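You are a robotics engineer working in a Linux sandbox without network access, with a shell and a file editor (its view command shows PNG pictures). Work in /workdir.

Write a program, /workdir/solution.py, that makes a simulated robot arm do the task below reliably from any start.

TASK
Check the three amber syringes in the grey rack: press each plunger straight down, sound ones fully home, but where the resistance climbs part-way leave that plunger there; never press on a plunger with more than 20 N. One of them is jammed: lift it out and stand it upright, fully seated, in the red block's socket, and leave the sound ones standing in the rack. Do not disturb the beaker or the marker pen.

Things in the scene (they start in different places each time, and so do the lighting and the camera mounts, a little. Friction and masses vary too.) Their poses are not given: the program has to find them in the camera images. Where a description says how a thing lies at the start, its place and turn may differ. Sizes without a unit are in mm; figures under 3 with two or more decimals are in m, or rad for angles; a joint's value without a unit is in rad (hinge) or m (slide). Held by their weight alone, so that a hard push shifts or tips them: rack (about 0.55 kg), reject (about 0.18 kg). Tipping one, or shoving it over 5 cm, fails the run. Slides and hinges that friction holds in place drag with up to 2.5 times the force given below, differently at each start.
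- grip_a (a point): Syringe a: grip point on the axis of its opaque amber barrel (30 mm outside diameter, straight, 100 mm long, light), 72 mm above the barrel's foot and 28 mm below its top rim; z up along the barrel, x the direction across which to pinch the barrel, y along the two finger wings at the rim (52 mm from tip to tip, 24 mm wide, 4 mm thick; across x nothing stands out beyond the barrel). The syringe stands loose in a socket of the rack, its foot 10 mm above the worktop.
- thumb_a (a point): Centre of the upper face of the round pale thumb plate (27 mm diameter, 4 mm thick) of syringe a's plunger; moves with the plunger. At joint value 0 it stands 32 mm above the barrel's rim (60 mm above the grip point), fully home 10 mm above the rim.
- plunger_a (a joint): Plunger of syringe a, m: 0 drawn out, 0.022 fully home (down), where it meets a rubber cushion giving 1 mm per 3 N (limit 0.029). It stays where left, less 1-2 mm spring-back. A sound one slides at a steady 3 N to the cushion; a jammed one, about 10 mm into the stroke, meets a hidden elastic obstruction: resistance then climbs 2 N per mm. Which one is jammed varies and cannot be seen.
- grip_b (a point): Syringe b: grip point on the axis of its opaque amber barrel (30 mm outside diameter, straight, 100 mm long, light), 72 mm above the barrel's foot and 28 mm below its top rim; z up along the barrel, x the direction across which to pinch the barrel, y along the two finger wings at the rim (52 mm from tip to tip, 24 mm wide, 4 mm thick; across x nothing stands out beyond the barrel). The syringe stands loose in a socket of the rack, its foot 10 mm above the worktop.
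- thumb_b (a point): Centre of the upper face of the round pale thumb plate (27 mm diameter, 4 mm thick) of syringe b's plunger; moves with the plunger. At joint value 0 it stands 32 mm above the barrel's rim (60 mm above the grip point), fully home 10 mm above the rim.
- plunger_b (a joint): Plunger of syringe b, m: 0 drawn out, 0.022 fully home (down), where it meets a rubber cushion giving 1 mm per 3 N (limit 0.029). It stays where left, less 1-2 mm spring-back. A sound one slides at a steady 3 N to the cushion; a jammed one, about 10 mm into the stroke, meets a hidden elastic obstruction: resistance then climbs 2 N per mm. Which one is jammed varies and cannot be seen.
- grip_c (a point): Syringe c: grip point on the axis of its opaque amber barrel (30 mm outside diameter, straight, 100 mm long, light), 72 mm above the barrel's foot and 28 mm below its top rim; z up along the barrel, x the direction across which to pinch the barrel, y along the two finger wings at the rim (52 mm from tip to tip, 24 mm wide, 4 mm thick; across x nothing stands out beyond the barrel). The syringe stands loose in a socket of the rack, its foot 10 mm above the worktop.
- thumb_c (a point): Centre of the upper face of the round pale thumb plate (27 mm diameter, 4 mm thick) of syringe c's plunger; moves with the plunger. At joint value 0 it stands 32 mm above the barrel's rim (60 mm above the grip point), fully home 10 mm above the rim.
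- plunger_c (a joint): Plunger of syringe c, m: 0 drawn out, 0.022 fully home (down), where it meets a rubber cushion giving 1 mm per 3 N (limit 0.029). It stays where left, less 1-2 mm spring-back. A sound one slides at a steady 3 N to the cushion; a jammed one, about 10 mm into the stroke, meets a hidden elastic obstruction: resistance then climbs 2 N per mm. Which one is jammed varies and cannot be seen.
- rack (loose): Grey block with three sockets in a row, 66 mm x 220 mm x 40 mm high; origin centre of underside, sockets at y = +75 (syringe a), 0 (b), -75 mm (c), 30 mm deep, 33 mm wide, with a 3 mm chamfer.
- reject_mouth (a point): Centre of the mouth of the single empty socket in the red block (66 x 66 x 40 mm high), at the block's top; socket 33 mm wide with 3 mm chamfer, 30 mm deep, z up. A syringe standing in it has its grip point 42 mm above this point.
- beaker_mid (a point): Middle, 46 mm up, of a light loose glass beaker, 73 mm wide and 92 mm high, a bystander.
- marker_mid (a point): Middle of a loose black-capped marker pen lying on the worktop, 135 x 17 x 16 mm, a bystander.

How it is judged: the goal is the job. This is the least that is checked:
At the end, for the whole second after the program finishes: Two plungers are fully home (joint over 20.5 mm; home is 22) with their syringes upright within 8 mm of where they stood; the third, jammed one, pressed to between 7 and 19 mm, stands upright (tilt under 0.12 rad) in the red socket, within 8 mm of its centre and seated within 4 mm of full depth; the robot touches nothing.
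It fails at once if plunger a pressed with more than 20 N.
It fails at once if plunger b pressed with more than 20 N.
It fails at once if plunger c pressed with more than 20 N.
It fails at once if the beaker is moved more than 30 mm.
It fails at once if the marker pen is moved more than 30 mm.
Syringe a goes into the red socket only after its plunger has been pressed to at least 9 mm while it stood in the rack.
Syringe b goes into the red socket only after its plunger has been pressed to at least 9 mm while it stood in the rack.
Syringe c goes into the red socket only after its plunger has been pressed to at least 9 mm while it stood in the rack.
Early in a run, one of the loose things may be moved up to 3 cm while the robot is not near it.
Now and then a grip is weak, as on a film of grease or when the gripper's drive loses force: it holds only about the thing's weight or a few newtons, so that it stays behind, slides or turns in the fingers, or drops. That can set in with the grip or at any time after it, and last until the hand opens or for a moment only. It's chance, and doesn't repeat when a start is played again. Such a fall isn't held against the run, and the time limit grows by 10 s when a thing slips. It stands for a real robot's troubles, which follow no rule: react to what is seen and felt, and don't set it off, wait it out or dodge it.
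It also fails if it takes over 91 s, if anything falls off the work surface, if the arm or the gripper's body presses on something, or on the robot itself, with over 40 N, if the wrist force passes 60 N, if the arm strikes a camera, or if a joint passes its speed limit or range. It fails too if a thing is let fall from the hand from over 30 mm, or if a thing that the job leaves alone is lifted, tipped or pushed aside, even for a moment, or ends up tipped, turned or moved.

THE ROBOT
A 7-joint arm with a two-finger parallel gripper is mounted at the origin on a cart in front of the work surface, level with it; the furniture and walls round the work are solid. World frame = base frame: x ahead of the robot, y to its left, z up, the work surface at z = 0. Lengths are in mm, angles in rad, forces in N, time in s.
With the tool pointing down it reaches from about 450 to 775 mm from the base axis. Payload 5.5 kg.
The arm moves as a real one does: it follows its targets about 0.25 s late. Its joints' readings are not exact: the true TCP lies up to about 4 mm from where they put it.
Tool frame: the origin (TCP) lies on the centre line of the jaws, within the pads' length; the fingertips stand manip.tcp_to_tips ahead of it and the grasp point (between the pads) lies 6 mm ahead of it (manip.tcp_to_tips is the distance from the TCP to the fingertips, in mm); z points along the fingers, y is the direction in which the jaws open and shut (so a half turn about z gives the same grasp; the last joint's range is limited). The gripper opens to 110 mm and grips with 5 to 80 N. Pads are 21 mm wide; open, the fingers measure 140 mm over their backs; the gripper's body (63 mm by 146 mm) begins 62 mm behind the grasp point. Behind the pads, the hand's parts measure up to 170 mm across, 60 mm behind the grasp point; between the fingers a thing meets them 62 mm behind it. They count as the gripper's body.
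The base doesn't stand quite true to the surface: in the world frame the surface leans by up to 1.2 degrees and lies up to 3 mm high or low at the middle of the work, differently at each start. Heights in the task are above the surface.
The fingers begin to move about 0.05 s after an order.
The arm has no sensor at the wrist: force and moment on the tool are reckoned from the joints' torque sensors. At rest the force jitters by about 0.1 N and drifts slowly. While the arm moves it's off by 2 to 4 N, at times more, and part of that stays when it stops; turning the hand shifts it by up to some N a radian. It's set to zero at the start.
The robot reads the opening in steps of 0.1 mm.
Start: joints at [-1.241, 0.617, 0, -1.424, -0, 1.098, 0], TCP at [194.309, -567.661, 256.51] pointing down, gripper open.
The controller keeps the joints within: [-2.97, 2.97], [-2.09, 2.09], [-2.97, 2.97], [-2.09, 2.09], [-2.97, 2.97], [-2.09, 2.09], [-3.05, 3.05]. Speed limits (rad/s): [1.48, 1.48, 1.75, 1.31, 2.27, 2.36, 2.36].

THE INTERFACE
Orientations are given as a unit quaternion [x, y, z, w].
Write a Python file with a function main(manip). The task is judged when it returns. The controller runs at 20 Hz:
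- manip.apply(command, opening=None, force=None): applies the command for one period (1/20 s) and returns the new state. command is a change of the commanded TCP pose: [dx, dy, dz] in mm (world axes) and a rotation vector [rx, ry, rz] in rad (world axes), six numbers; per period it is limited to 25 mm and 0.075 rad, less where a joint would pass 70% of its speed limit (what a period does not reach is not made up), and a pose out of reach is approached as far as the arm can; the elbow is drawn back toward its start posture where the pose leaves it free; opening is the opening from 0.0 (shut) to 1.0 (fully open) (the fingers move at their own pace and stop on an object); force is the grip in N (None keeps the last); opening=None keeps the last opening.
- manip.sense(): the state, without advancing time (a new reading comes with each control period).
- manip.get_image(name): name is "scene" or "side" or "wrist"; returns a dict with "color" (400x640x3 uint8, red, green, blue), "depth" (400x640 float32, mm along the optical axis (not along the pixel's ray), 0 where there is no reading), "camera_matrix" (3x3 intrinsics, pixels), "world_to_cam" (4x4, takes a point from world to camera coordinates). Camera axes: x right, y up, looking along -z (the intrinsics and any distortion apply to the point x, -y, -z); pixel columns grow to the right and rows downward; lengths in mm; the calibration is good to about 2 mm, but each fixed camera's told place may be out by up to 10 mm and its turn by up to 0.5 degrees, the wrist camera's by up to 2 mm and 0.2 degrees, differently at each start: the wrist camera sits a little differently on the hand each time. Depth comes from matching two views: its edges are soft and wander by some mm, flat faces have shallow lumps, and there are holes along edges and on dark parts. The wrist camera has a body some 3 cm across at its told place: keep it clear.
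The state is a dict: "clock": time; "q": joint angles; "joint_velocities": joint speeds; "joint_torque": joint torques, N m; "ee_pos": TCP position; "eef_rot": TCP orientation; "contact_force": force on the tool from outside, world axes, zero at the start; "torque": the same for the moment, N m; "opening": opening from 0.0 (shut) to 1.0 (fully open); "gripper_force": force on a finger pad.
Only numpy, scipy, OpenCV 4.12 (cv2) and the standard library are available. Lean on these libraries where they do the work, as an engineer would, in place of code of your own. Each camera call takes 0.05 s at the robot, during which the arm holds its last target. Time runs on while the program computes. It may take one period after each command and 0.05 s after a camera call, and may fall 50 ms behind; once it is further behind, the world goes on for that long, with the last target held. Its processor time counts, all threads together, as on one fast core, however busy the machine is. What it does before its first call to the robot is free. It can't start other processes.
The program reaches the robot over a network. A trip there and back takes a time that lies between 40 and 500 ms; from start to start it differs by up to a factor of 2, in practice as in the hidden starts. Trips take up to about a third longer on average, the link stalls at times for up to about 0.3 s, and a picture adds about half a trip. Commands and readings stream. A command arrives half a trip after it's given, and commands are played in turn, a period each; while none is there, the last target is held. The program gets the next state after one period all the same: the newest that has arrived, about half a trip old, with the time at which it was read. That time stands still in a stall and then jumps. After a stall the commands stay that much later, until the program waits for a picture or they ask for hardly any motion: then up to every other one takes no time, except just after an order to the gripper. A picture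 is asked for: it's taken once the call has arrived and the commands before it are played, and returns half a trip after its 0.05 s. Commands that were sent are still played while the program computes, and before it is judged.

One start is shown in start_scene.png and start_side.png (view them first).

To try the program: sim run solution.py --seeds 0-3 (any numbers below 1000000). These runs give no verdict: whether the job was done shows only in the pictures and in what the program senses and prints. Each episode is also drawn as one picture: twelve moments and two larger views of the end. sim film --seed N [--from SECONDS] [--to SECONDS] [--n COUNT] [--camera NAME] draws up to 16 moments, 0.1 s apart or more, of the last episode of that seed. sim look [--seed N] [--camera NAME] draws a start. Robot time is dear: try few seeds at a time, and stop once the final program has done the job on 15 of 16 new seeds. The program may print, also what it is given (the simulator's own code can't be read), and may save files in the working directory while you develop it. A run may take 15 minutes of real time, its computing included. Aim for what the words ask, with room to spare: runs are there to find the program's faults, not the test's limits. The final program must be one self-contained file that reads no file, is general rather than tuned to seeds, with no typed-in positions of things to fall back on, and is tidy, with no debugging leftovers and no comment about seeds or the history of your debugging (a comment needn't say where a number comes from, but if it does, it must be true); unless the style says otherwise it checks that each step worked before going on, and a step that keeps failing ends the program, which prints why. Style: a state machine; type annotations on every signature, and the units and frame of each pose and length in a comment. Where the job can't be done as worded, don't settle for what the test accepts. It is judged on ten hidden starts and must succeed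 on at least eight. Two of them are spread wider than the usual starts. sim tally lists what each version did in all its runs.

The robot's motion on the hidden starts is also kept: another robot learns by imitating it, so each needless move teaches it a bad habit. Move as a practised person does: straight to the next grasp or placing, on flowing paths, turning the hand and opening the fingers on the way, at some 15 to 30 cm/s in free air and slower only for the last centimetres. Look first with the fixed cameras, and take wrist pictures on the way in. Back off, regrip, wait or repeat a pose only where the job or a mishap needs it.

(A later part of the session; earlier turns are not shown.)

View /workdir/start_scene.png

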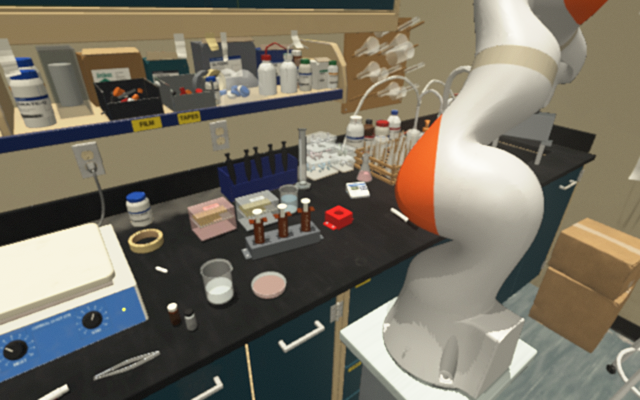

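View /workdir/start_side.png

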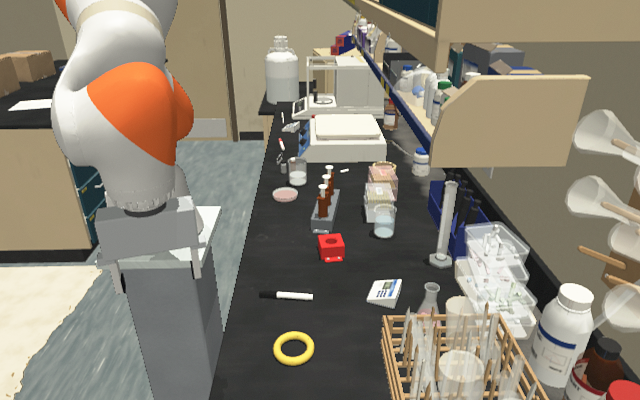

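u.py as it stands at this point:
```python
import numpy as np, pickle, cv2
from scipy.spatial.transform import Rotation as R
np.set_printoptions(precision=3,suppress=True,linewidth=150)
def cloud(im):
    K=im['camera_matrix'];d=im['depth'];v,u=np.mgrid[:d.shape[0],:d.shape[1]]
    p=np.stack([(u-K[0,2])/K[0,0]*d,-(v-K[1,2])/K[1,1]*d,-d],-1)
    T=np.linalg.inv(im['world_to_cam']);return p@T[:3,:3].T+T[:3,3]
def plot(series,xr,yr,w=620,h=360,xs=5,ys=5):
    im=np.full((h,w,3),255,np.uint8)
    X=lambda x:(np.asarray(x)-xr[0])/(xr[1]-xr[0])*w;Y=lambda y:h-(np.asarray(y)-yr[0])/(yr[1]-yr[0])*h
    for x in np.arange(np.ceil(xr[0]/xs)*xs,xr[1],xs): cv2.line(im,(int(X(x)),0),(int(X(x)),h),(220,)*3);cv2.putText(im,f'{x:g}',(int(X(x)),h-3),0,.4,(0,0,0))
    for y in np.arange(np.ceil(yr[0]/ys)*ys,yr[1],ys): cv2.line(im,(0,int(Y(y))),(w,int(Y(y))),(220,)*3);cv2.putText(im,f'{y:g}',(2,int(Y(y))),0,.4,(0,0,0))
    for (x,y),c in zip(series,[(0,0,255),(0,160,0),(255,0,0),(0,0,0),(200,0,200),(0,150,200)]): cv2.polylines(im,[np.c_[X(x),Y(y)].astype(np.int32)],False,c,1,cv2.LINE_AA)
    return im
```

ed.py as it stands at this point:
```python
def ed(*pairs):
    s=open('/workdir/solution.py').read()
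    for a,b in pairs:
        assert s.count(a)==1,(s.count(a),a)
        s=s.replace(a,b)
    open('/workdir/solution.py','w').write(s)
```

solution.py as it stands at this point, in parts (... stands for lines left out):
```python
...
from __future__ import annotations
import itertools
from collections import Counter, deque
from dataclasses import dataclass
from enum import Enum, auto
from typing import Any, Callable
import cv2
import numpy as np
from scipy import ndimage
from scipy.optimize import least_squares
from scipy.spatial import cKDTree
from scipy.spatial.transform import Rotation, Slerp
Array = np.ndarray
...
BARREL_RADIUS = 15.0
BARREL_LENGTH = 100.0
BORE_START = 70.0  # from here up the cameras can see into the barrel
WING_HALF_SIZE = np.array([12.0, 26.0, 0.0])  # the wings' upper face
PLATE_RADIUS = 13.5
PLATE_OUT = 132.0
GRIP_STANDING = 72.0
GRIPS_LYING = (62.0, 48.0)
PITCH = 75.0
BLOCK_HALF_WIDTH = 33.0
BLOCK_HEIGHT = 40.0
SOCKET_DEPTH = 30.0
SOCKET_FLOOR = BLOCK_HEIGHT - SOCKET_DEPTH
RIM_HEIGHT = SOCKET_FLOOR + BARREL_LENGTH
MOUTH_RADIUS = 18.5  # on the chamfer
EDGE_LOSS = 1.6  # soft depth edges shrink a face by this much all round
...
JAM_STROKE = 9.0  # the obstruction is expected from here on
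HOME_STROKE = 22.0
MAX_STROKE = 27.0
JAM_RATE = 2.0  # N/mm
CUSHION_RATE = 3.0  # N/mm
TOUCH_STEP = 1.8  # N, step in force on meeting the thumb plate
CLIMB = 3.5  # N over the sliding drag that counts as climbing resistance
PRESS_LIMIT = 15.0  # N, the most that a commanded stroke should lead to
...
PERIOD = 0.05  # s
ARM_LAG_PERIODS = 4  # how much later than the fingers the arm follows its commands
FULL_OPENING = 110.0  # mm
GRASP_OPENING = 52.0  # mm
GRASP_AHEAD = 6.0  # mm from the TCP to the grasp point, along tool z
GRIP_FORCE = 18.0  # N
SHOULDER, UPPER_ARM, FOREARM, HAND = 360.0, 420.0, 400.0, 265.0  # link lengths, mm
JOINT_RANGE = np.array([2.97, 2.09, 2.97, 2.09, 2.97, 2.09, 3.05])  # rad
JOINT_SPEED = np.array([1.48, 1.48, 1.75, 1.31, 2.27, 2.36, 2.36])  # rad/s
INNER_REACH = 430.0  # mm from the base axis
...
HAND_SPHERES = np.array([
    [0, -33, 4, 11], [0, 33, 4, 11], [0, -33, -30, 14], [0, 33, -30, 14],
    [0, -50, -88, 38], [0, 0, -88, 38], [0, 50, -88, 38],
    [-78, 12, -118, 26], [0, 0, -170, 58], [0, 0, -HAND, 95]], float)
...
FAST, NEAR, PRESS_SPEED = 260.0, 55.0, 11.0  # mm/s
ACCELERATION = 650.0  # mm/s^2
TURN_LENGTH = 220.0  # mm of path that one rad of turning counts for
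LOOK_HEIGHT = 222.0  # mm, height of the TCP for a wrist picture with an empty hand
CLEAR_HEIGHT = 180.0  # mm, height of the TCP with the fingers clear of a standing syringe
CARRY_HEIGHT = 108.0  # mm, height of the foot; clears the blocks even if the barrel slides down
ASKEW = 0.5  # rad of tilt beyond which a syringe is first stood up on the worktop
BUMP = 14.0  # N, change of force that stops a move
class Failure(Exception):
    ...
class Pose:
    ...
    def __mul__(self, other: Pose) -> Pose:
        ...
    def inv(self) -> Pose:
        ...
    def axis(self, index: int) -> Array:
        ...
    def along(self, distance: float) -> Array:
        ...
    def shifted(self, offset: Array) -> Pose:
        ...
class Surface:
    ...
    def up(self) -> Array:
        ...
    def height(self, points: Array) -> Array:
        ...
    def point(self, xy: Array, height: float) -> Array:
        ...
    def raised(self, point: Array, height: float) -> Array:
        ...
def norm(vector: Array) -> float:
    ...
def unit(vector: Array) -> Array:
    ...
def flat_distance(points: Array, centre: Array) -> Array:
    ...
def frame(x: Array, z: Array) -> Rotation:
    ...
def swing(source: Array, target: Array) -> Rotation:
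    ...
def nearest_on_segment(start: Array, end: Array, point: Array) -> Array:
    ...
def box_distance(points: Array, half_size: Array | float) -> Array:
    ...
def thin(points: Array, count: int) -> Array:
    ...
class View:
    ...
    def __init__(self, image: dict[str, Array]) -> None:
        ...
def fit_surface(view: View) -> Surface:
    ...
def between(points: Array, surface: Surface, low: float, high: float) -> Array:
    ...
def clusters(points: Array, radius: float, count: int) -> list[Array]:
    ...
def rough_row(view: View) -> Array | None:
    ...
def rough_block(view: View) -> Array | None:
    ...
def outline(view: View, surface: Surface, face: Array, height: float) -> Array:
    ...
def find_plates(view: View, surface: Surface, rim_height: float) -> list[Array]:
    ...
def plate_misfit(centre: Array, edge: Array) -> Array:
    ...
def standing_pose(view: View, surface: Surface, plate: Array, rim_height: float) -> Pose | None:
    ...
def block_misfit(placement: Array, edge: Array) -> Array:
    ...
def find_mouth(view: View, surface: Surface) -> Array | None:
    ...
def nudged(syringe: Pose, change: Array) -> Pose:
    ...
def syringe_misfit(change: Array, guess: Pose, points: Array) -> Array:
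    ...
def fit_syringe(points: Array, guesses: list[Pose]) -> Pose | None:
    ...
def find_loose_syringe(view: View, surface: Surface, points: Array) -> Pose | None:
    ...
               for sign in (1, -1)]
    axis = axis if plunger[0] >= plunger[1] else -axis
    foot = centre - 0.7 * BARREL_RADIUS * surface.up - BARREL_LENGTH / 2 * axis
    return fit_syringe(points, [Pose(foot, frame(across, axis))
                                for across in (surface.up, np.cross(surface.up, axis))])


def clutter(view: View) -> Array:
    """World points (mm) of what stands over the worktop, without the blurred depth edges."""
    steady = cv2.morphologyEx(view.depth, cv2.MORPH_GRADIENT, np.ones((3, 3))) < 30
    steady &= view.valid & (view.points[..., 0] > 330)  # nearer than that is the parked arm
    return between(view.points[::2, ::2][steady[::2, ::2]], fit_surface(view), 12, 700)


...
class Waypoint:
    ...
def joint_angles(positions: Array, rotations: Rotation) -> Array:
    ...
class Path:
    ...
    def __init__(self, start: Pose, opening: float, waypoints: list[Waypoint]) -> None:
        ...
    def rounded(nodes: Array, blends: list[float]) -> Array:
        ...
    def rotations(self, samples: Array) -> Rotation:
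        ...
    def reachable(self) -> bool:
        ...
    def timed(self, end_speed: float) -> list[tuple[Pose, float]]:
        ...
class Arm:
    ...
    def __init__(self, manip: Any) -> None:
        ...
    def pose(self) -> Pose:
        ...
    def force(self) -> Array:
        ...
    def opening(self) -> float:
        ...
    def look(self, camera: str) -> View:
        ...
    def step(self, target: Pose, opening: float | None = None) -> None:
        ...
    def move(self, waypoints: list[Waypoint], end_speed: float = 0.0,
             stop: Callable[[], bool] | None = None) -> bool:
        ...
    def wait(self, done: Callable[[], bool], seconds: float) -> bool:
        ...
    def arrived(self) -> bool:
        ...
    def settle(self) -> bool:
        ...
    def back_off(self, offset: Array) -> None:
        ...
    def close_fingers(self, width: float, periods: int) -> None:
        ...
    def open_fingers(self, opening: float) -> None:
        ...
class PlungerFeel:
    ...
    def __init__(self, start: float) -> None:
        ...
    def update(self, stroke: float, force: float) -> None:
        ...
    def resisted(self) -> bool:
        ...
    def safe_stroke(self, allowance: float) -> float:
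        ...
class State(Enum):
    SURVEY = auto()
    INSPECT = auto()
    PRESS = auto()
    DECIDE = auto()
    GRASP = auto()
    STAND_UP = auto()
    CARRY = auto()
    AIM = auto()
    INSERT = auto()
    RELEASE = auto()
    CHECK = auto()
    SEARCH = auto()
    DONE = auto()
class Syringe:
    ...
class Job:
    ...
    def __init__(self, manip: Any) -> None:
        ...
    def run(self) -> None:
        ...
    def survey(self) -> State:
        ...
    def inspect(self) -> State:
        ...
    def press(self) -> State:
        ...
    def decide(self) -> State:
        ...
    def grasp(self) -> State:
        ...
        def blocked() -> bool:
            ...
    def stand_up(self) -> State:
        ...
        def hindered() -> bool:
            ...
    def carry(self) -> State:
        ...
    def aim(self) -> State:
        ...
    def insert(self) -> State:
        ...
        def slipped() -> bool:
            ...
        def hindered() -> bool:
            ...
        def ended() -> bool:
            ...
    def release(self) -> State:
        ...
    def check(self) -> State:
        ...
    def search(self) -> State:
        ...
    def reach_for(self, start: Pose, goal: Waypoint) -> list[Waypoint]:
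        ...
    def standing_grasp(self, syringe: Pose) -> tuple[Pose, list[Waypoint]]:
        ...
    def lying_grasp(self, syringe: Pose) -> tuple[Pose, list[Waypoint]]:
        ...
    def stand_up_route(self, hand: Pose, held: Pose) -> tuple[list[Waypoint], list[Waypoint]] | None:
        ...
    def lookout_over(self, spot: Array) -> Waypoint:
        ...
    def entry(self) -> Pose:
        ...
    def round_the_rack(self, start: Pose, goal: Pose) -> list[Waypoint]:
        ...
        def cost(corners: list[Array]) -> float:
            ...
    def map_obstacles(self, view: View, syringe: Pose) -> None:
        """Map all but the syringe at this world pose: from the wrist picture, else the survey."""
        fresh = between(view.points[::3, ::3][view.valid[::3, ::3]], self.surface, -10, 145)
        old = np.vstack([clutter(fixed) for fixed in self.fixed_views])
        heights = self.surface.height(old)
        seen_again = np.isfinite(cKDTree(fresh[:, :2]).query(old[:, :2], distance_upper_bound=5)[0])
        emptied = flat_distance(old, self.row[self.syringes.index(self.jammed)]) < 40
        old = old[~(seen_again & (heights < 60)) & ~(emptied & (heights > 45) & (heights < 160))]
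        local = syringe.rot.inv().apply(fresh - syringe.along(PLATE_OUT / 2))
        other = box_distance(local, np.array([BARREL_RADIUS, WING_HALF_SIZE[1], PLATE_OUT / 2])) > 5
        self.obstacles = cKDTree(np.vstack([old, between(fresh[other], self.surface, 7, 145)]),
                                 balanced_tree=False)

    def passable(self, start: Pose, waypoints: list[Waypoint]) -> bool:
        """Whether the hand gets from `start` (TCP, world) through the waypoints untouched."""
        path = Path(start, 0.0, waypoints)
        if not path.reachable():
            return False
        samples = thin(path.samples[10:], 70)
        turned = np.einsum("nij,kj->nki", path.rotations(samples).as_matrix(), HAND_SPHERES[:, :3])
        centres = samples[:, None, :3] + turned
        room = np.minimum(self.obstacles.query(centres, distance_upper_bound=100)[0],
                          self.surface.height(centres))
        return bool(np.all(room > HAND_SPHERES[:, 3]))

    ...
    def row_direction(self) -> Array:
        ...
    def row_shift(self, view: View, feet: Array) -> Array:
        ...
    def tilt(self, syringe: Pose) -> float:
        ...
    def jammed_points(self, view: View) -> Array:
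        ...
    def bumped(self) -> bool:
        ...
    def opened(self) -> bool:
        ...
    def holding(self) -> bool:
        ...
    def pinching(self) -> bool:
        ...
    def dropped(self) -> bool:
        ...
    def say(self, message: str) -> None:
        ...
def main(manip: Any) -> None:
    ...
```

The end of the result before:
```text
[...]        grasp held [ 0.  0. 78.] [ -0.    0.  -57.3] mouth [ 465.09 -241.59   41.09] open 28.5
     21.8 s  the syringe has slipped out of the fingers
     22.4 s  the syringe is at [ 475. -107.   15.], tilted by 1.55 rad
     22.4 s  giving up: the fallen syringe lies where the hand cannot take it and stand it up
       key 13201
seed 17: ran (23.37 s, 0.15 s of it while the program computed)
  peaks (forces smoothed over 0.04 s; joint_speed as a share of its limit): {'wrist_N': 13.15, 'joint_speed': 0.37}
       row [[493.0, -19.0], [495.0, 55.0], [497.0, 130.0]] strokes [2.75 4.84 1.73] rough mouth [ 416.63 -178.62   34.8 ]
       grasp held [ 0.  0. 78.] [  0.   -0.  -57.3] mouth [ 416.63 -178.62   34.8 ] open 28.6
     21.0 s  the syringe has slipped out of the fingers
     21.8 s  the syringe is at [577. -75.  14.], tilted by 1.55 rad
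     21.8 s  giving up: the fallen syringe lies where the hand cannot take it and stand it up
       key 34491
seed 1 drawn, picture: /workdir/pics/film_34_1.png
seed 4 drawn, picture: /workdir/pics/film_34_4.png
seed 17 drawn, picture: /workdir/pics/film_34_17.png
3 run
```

```bash
cd /workdir; cat > c.py <<'E'
from u import *
from solution import *
import sys,time
def mk(k,ji):
    D=pickle.load(open(f'data/{k}.pkl','rb'));L=D['log']
    s0=pickle.load(open('data/s0.pkl','rb'));mount=Pose(s0['s']['ee_pos'],R.from_quat(s0['s']['eef_rot'])).inv()*View(s0['wrist']).camera
    v=View(D['ims'][-1][2]);h=v.camera*mount.inv()
    class M:
        tcp_to_tips=19
        def sense(s): return dict(ee_pos=h.pos,eef_rot=h.rot.as_quat(),contact_force=np.zeros(3),opening=.5,clock=0)
    j=Job(M());j.fixed_views=[View(D['ims'][i][2]) for i in(0,1)];w=View(D['ims'][2+sum(n=='inspect' for n,_,_ in D['ev'])][2]);j.surface=S=fit_surface(w)
    j.syringes=[Syringe(standing_pose(w,S,p,110),0,1,True) for p in find_plates(w,S,110)];j.jammed=j.syringes[ji];j.jammed.sound=False
    j.row=np.array([s.pose.pos for s in j.syringes]);j.mouth=S.point(rough_block(j.fixed_views[1]),40)
    sy=find_loose_syringe(v,S,clusters(j.jammed_points(v),65,1)[0]);j.map_obstacles(v,sy);return j,sy
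ims=[]
for k,ji in(('f_26162',2),('f_13201',2),('f_34491',1)):
    j,sy=mk(k,ji);up=j.surface.up;normal=frame(up,sy.axis(2)).apply([1,0,0]);print(k,sy.pos,sy.axis(2))
    for al,side,lean in itertools.product((62,48),(-1,),(.6,.25)):
        f=-np.cos(lean)*normal-np.sin(lean)*sy.axis(2);g=Pose(sy.along(al)+5*normal-6*f,frame(side*sy.axis(2),f))
        c=g.pos+g.rot.apply(HAND_SPHERES[:,:3]);print(al,side,lean,(j.obstacles.query(c)[0]-HAND_SPHERES[:,3]).round(),joint_angles(g.pos[None],R.concatenate([g.rot])).round(2)[0,3:],j.stand_up_route(g,g.inv()*sy) is not None)
    t=time.time()
    try: g,_=j.lying_grasp(sy);print('OK',(g.inv()*sy).pos,time.time()-t)
    except Failure: print('fail')
    P=j.obstacles.data;P=P[j.surface.height(P)<150];im=np.zeros((600,600,3),np.uint8);r=(300-(P[:,0]-sy.pos[0])*1.5).astype(int);c=(300-(P[:,1]-sy.pos[1])*1.5).astype(int);m=(r>=0)&(r<600)&(c>=0)&(c<600)
    im[r[m],c[m]]=cv2.applyColorMap(np.clip(60+j.surface.height(P[m])*2,0,255).astype(np.uint8)[:,None],cv2.COLORMAP_JET)[:,0];e=sy.axis(2)*150;cv2.line(im,(300,300),(int(300-e[1]),int(300-e[0])),(255,255,255),2);ims.append(cv2.dilate(im,np.ones((2,2))))
cv2.imwrite('pics/f.png',np.hstack(ims))
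E
for k in 26162 13201 34491; do cp data/r_$k.pkl data/f_$k.pkl; done; python3 c.py
```

View /workdir/pics/f.png

```text
f_26162 [ 551.297 -147.953   13.492] [-0.39  -0.921  0.022]
62 -1 0.6 [ 10.   3.   9.  -3. -14. -13.  19.  44. -10.  44.] [-1.52  0.74  0.9   0.79] False
62 -1 0.25 [ 11.   4.  17.   8. -20. -23.  -3.  32.  -9.  44.] [-1.59  0.36  0.68  1.2 ] False
48 -1 0.6 [ 13.  14.  17.   7. -18. -22.  10.  37. -22.  35.] [-1.53  0.76  0.89  0.79] False
48 -1 0.25 [ 13.  15.  15.  17. -23. -15. -14.  20.  -8.  44.] [-1.59  0.37  0.68  1.22] False
fail
f_13201 [ 474.551 -107.348   15.428] [-0.475 -0.88   0.025]
62 -1 0.6 [ 10.   6.   8.   0.   7. -11.  16.  46.   0.  53.] [-1.86  0.93  0.73  0.59] False
62 -1 0.25 [ 10.   6.   3.   9. -11. -27.  -9.  40. -10.  47.] [-1.9   0.5   0.48  1.14] False
48 -1 0.6 [ 11.  17.  -1.   8.  -1. -22.   4.  42. -12.  43.] [-1.87  0.96  0.72  0.59] False
48 -1 0.25 [ 12.  18.   3.  19.  -7. -22. -14.  27.  -8.  45.] [-1.9   0.51  0.48  1.16] False
fail
f_34491 [576.677 -75.488  13.772] [ 0.788 -0.615  0.014]
62 -1 0.6 [ 62.  11.  54.   1.  45.   5.  -1.  43.  50. -35.] [-0.64  0.22  1.64  0.34] False
62 -1 0.25 [62. 11. 49. -5. 18. 12. -1. 63. 50.  9.] [-1.12  0.13  1.1   0.36] False
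48 -1 0.6 [ 51.  14.  53.  -6.  32.   1.  -7.  55.  52. -24.] [-0.73  0.23  1.59  0.33] False
48 -1 0.25 [51. 14. 43.  2.  7.  1. -1. 52. 40. 16.] [-1.18  0.13  1.06  0.37] False
fail
```

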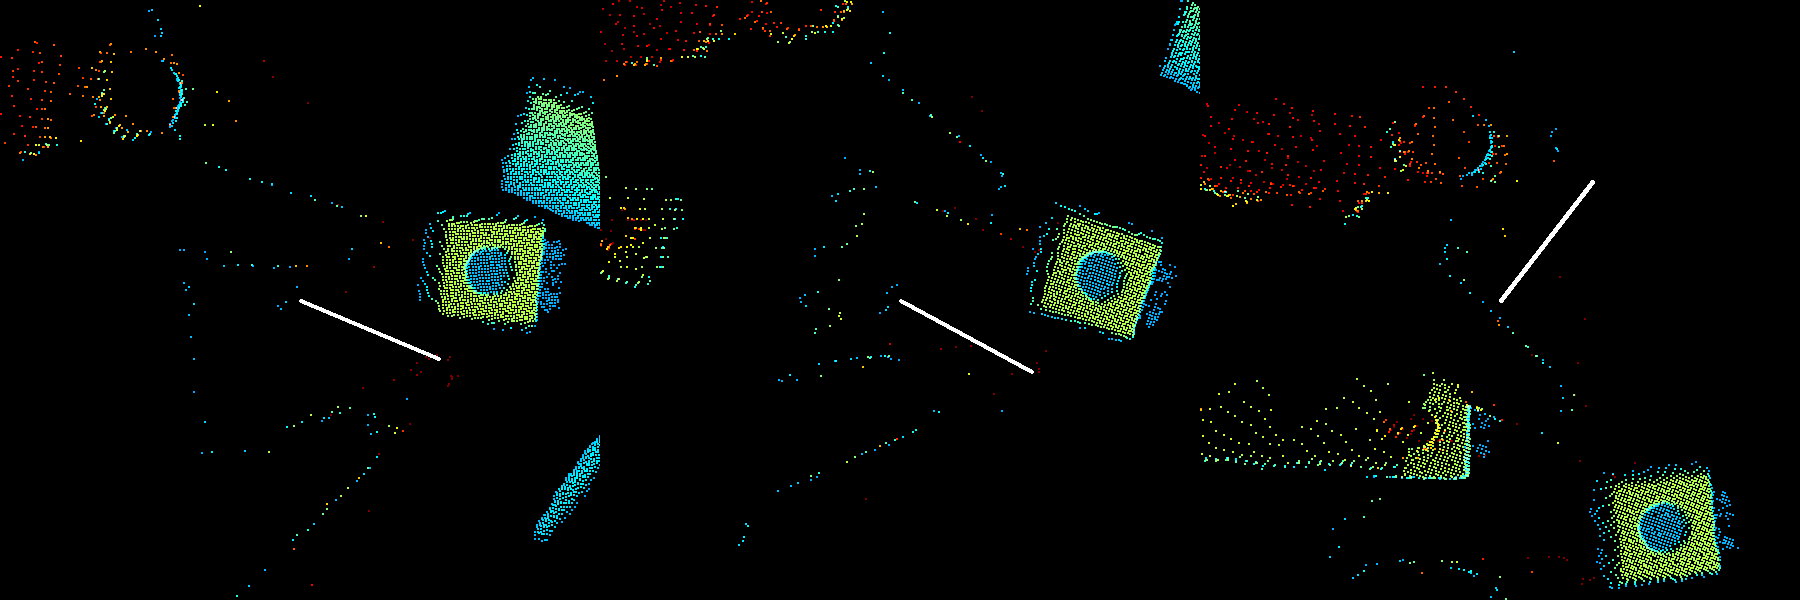

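```bash
cd /workdir; python3 - <<'E'
from ed import ed
s=open('solution.py').read()
def block(a,b): return s[s.index(a):s.index(b,s.index(a))]
ed((block("def clutter(","\n\n# -----"),'''def solid_points(view: View) -> Array:
    """A picture's world points (mm), thinned and without the blurred depth edges."""
    steady = cv2.morphologyEx(view.depth, cv2.MORPH_GRADIENT, np.ones((3, 3))) < 0.025 * view.depth
    return view.points[::2, ::2][steady[::2, ::2]]
'''),
("view.points[::3, ::3][view.valid[::3, ::3]]","solid_points(view)"),
("        old = np.vstack([clutter(fixed) for fixed in self.fixed_views])\n","""        old = np.vstack([between(solid_points(fixed), fit_surface(fixed), 12, 700)
                         for fixed in self.fixed_views])
        old = old[old[:, 0] > 330]  # nearer than that is the arm in its start pose
"""),
(block("        self.obstacles = cKDTree(np.vstack","    def passable"),'''        # The survey's depth is too coarse for the sound syringes, so they go in as boxes.
        box = np.array(list(itertools.product((-15, 15), (-26, 0, 26), range(40, 116, 15))))
        boxes = [each.pose.pos + each.pose.rot.apply(box) for each in self.syringes if each.sound]
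        fresh = between(fresh[other], self.surface, 7, 145)
        self.obstacles = cKDTree(np.vstack([old, fresh, *boxes]), balanced_tree=False)

'''))
E
python3 c.py
```

```text
f_26162 [ 551.297 -147.953   13.492] [-0.39  -0.921  0.022]
62 -1 0.6 [ 49.   5.  45.  -3.  62.  29.  19.  44.  76. 125.] [-1.52  0.74  0.9   0.79] True
62 -1 0.25 [ 50.   5.  48.   8.  69.  39.  31.  65.  95. 142.] [-1.59  0.36  0.68  1.2 ] False
48 -1 0.6 [ 54.  13.  47.   7.  60.  26.  18.  37.  75. 121.] [-1.53  0.76  0.89  0.79] True
48 -1 0.25 [ 55.  14.  53.  19.  70.  41.  32.  62.  95. 137.] [-1.59  0.37  0.68  1.22] False
OK [55.159  0.    34.749] 0.3095836639404297
f_13201 [ 474.551 -107.348   15.428] [-0.475 -0.88   0.025]
62 -1 0.6 [ 64.   5.  62.   1.  74.  36.  19.  46.  79. 127.] [-1.86  0.93  0.73  0.59] True
62 -1 0.25 [ 64.   5.  64.   8.  79.  45.  32.  68.  99. 152.] [-1.9   0.5   0.48  1.14] False
48 -1 0.6 [ 68.  18.  62.   6.  72.  34.  18.  42.  78. 123.] [-1.87  0.96  0.72  0.59] True
48 -1 0.25 [ 68.  18.  66.  16.  80.  47.  32.  65.  98. 151.] [-1.9   0.51  0.48  1.16] False
OK [48.348  0.    45.135] 0.048949241638183594
f_34491 [576.677 -75.488  13.772] [ 0.788 -0.615  0.014]
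62 -1 0.6 [ 85.  19.  75.  13.  77.  35.   2.  43.  50. -35.] [-0.64  0.22  1.64  0.34] False
62 -1 0.25 [85. 19. 73. 10. 74. 30. -1. 68. 75.  9.] [-1.12  0.13  1.1   0.36] False
48 -1 0.6 [ 87.  23.  74.  13.  73.  29.  -7.  55.  63. -24.] [-0.73  0.23  1.59  0.33] False
48 -1 0.25 [87. 23. 74. 10. 72. 28. -1. 72. 73. 16.] [-1.18  0.13  1.06  0.37] False
fail
```

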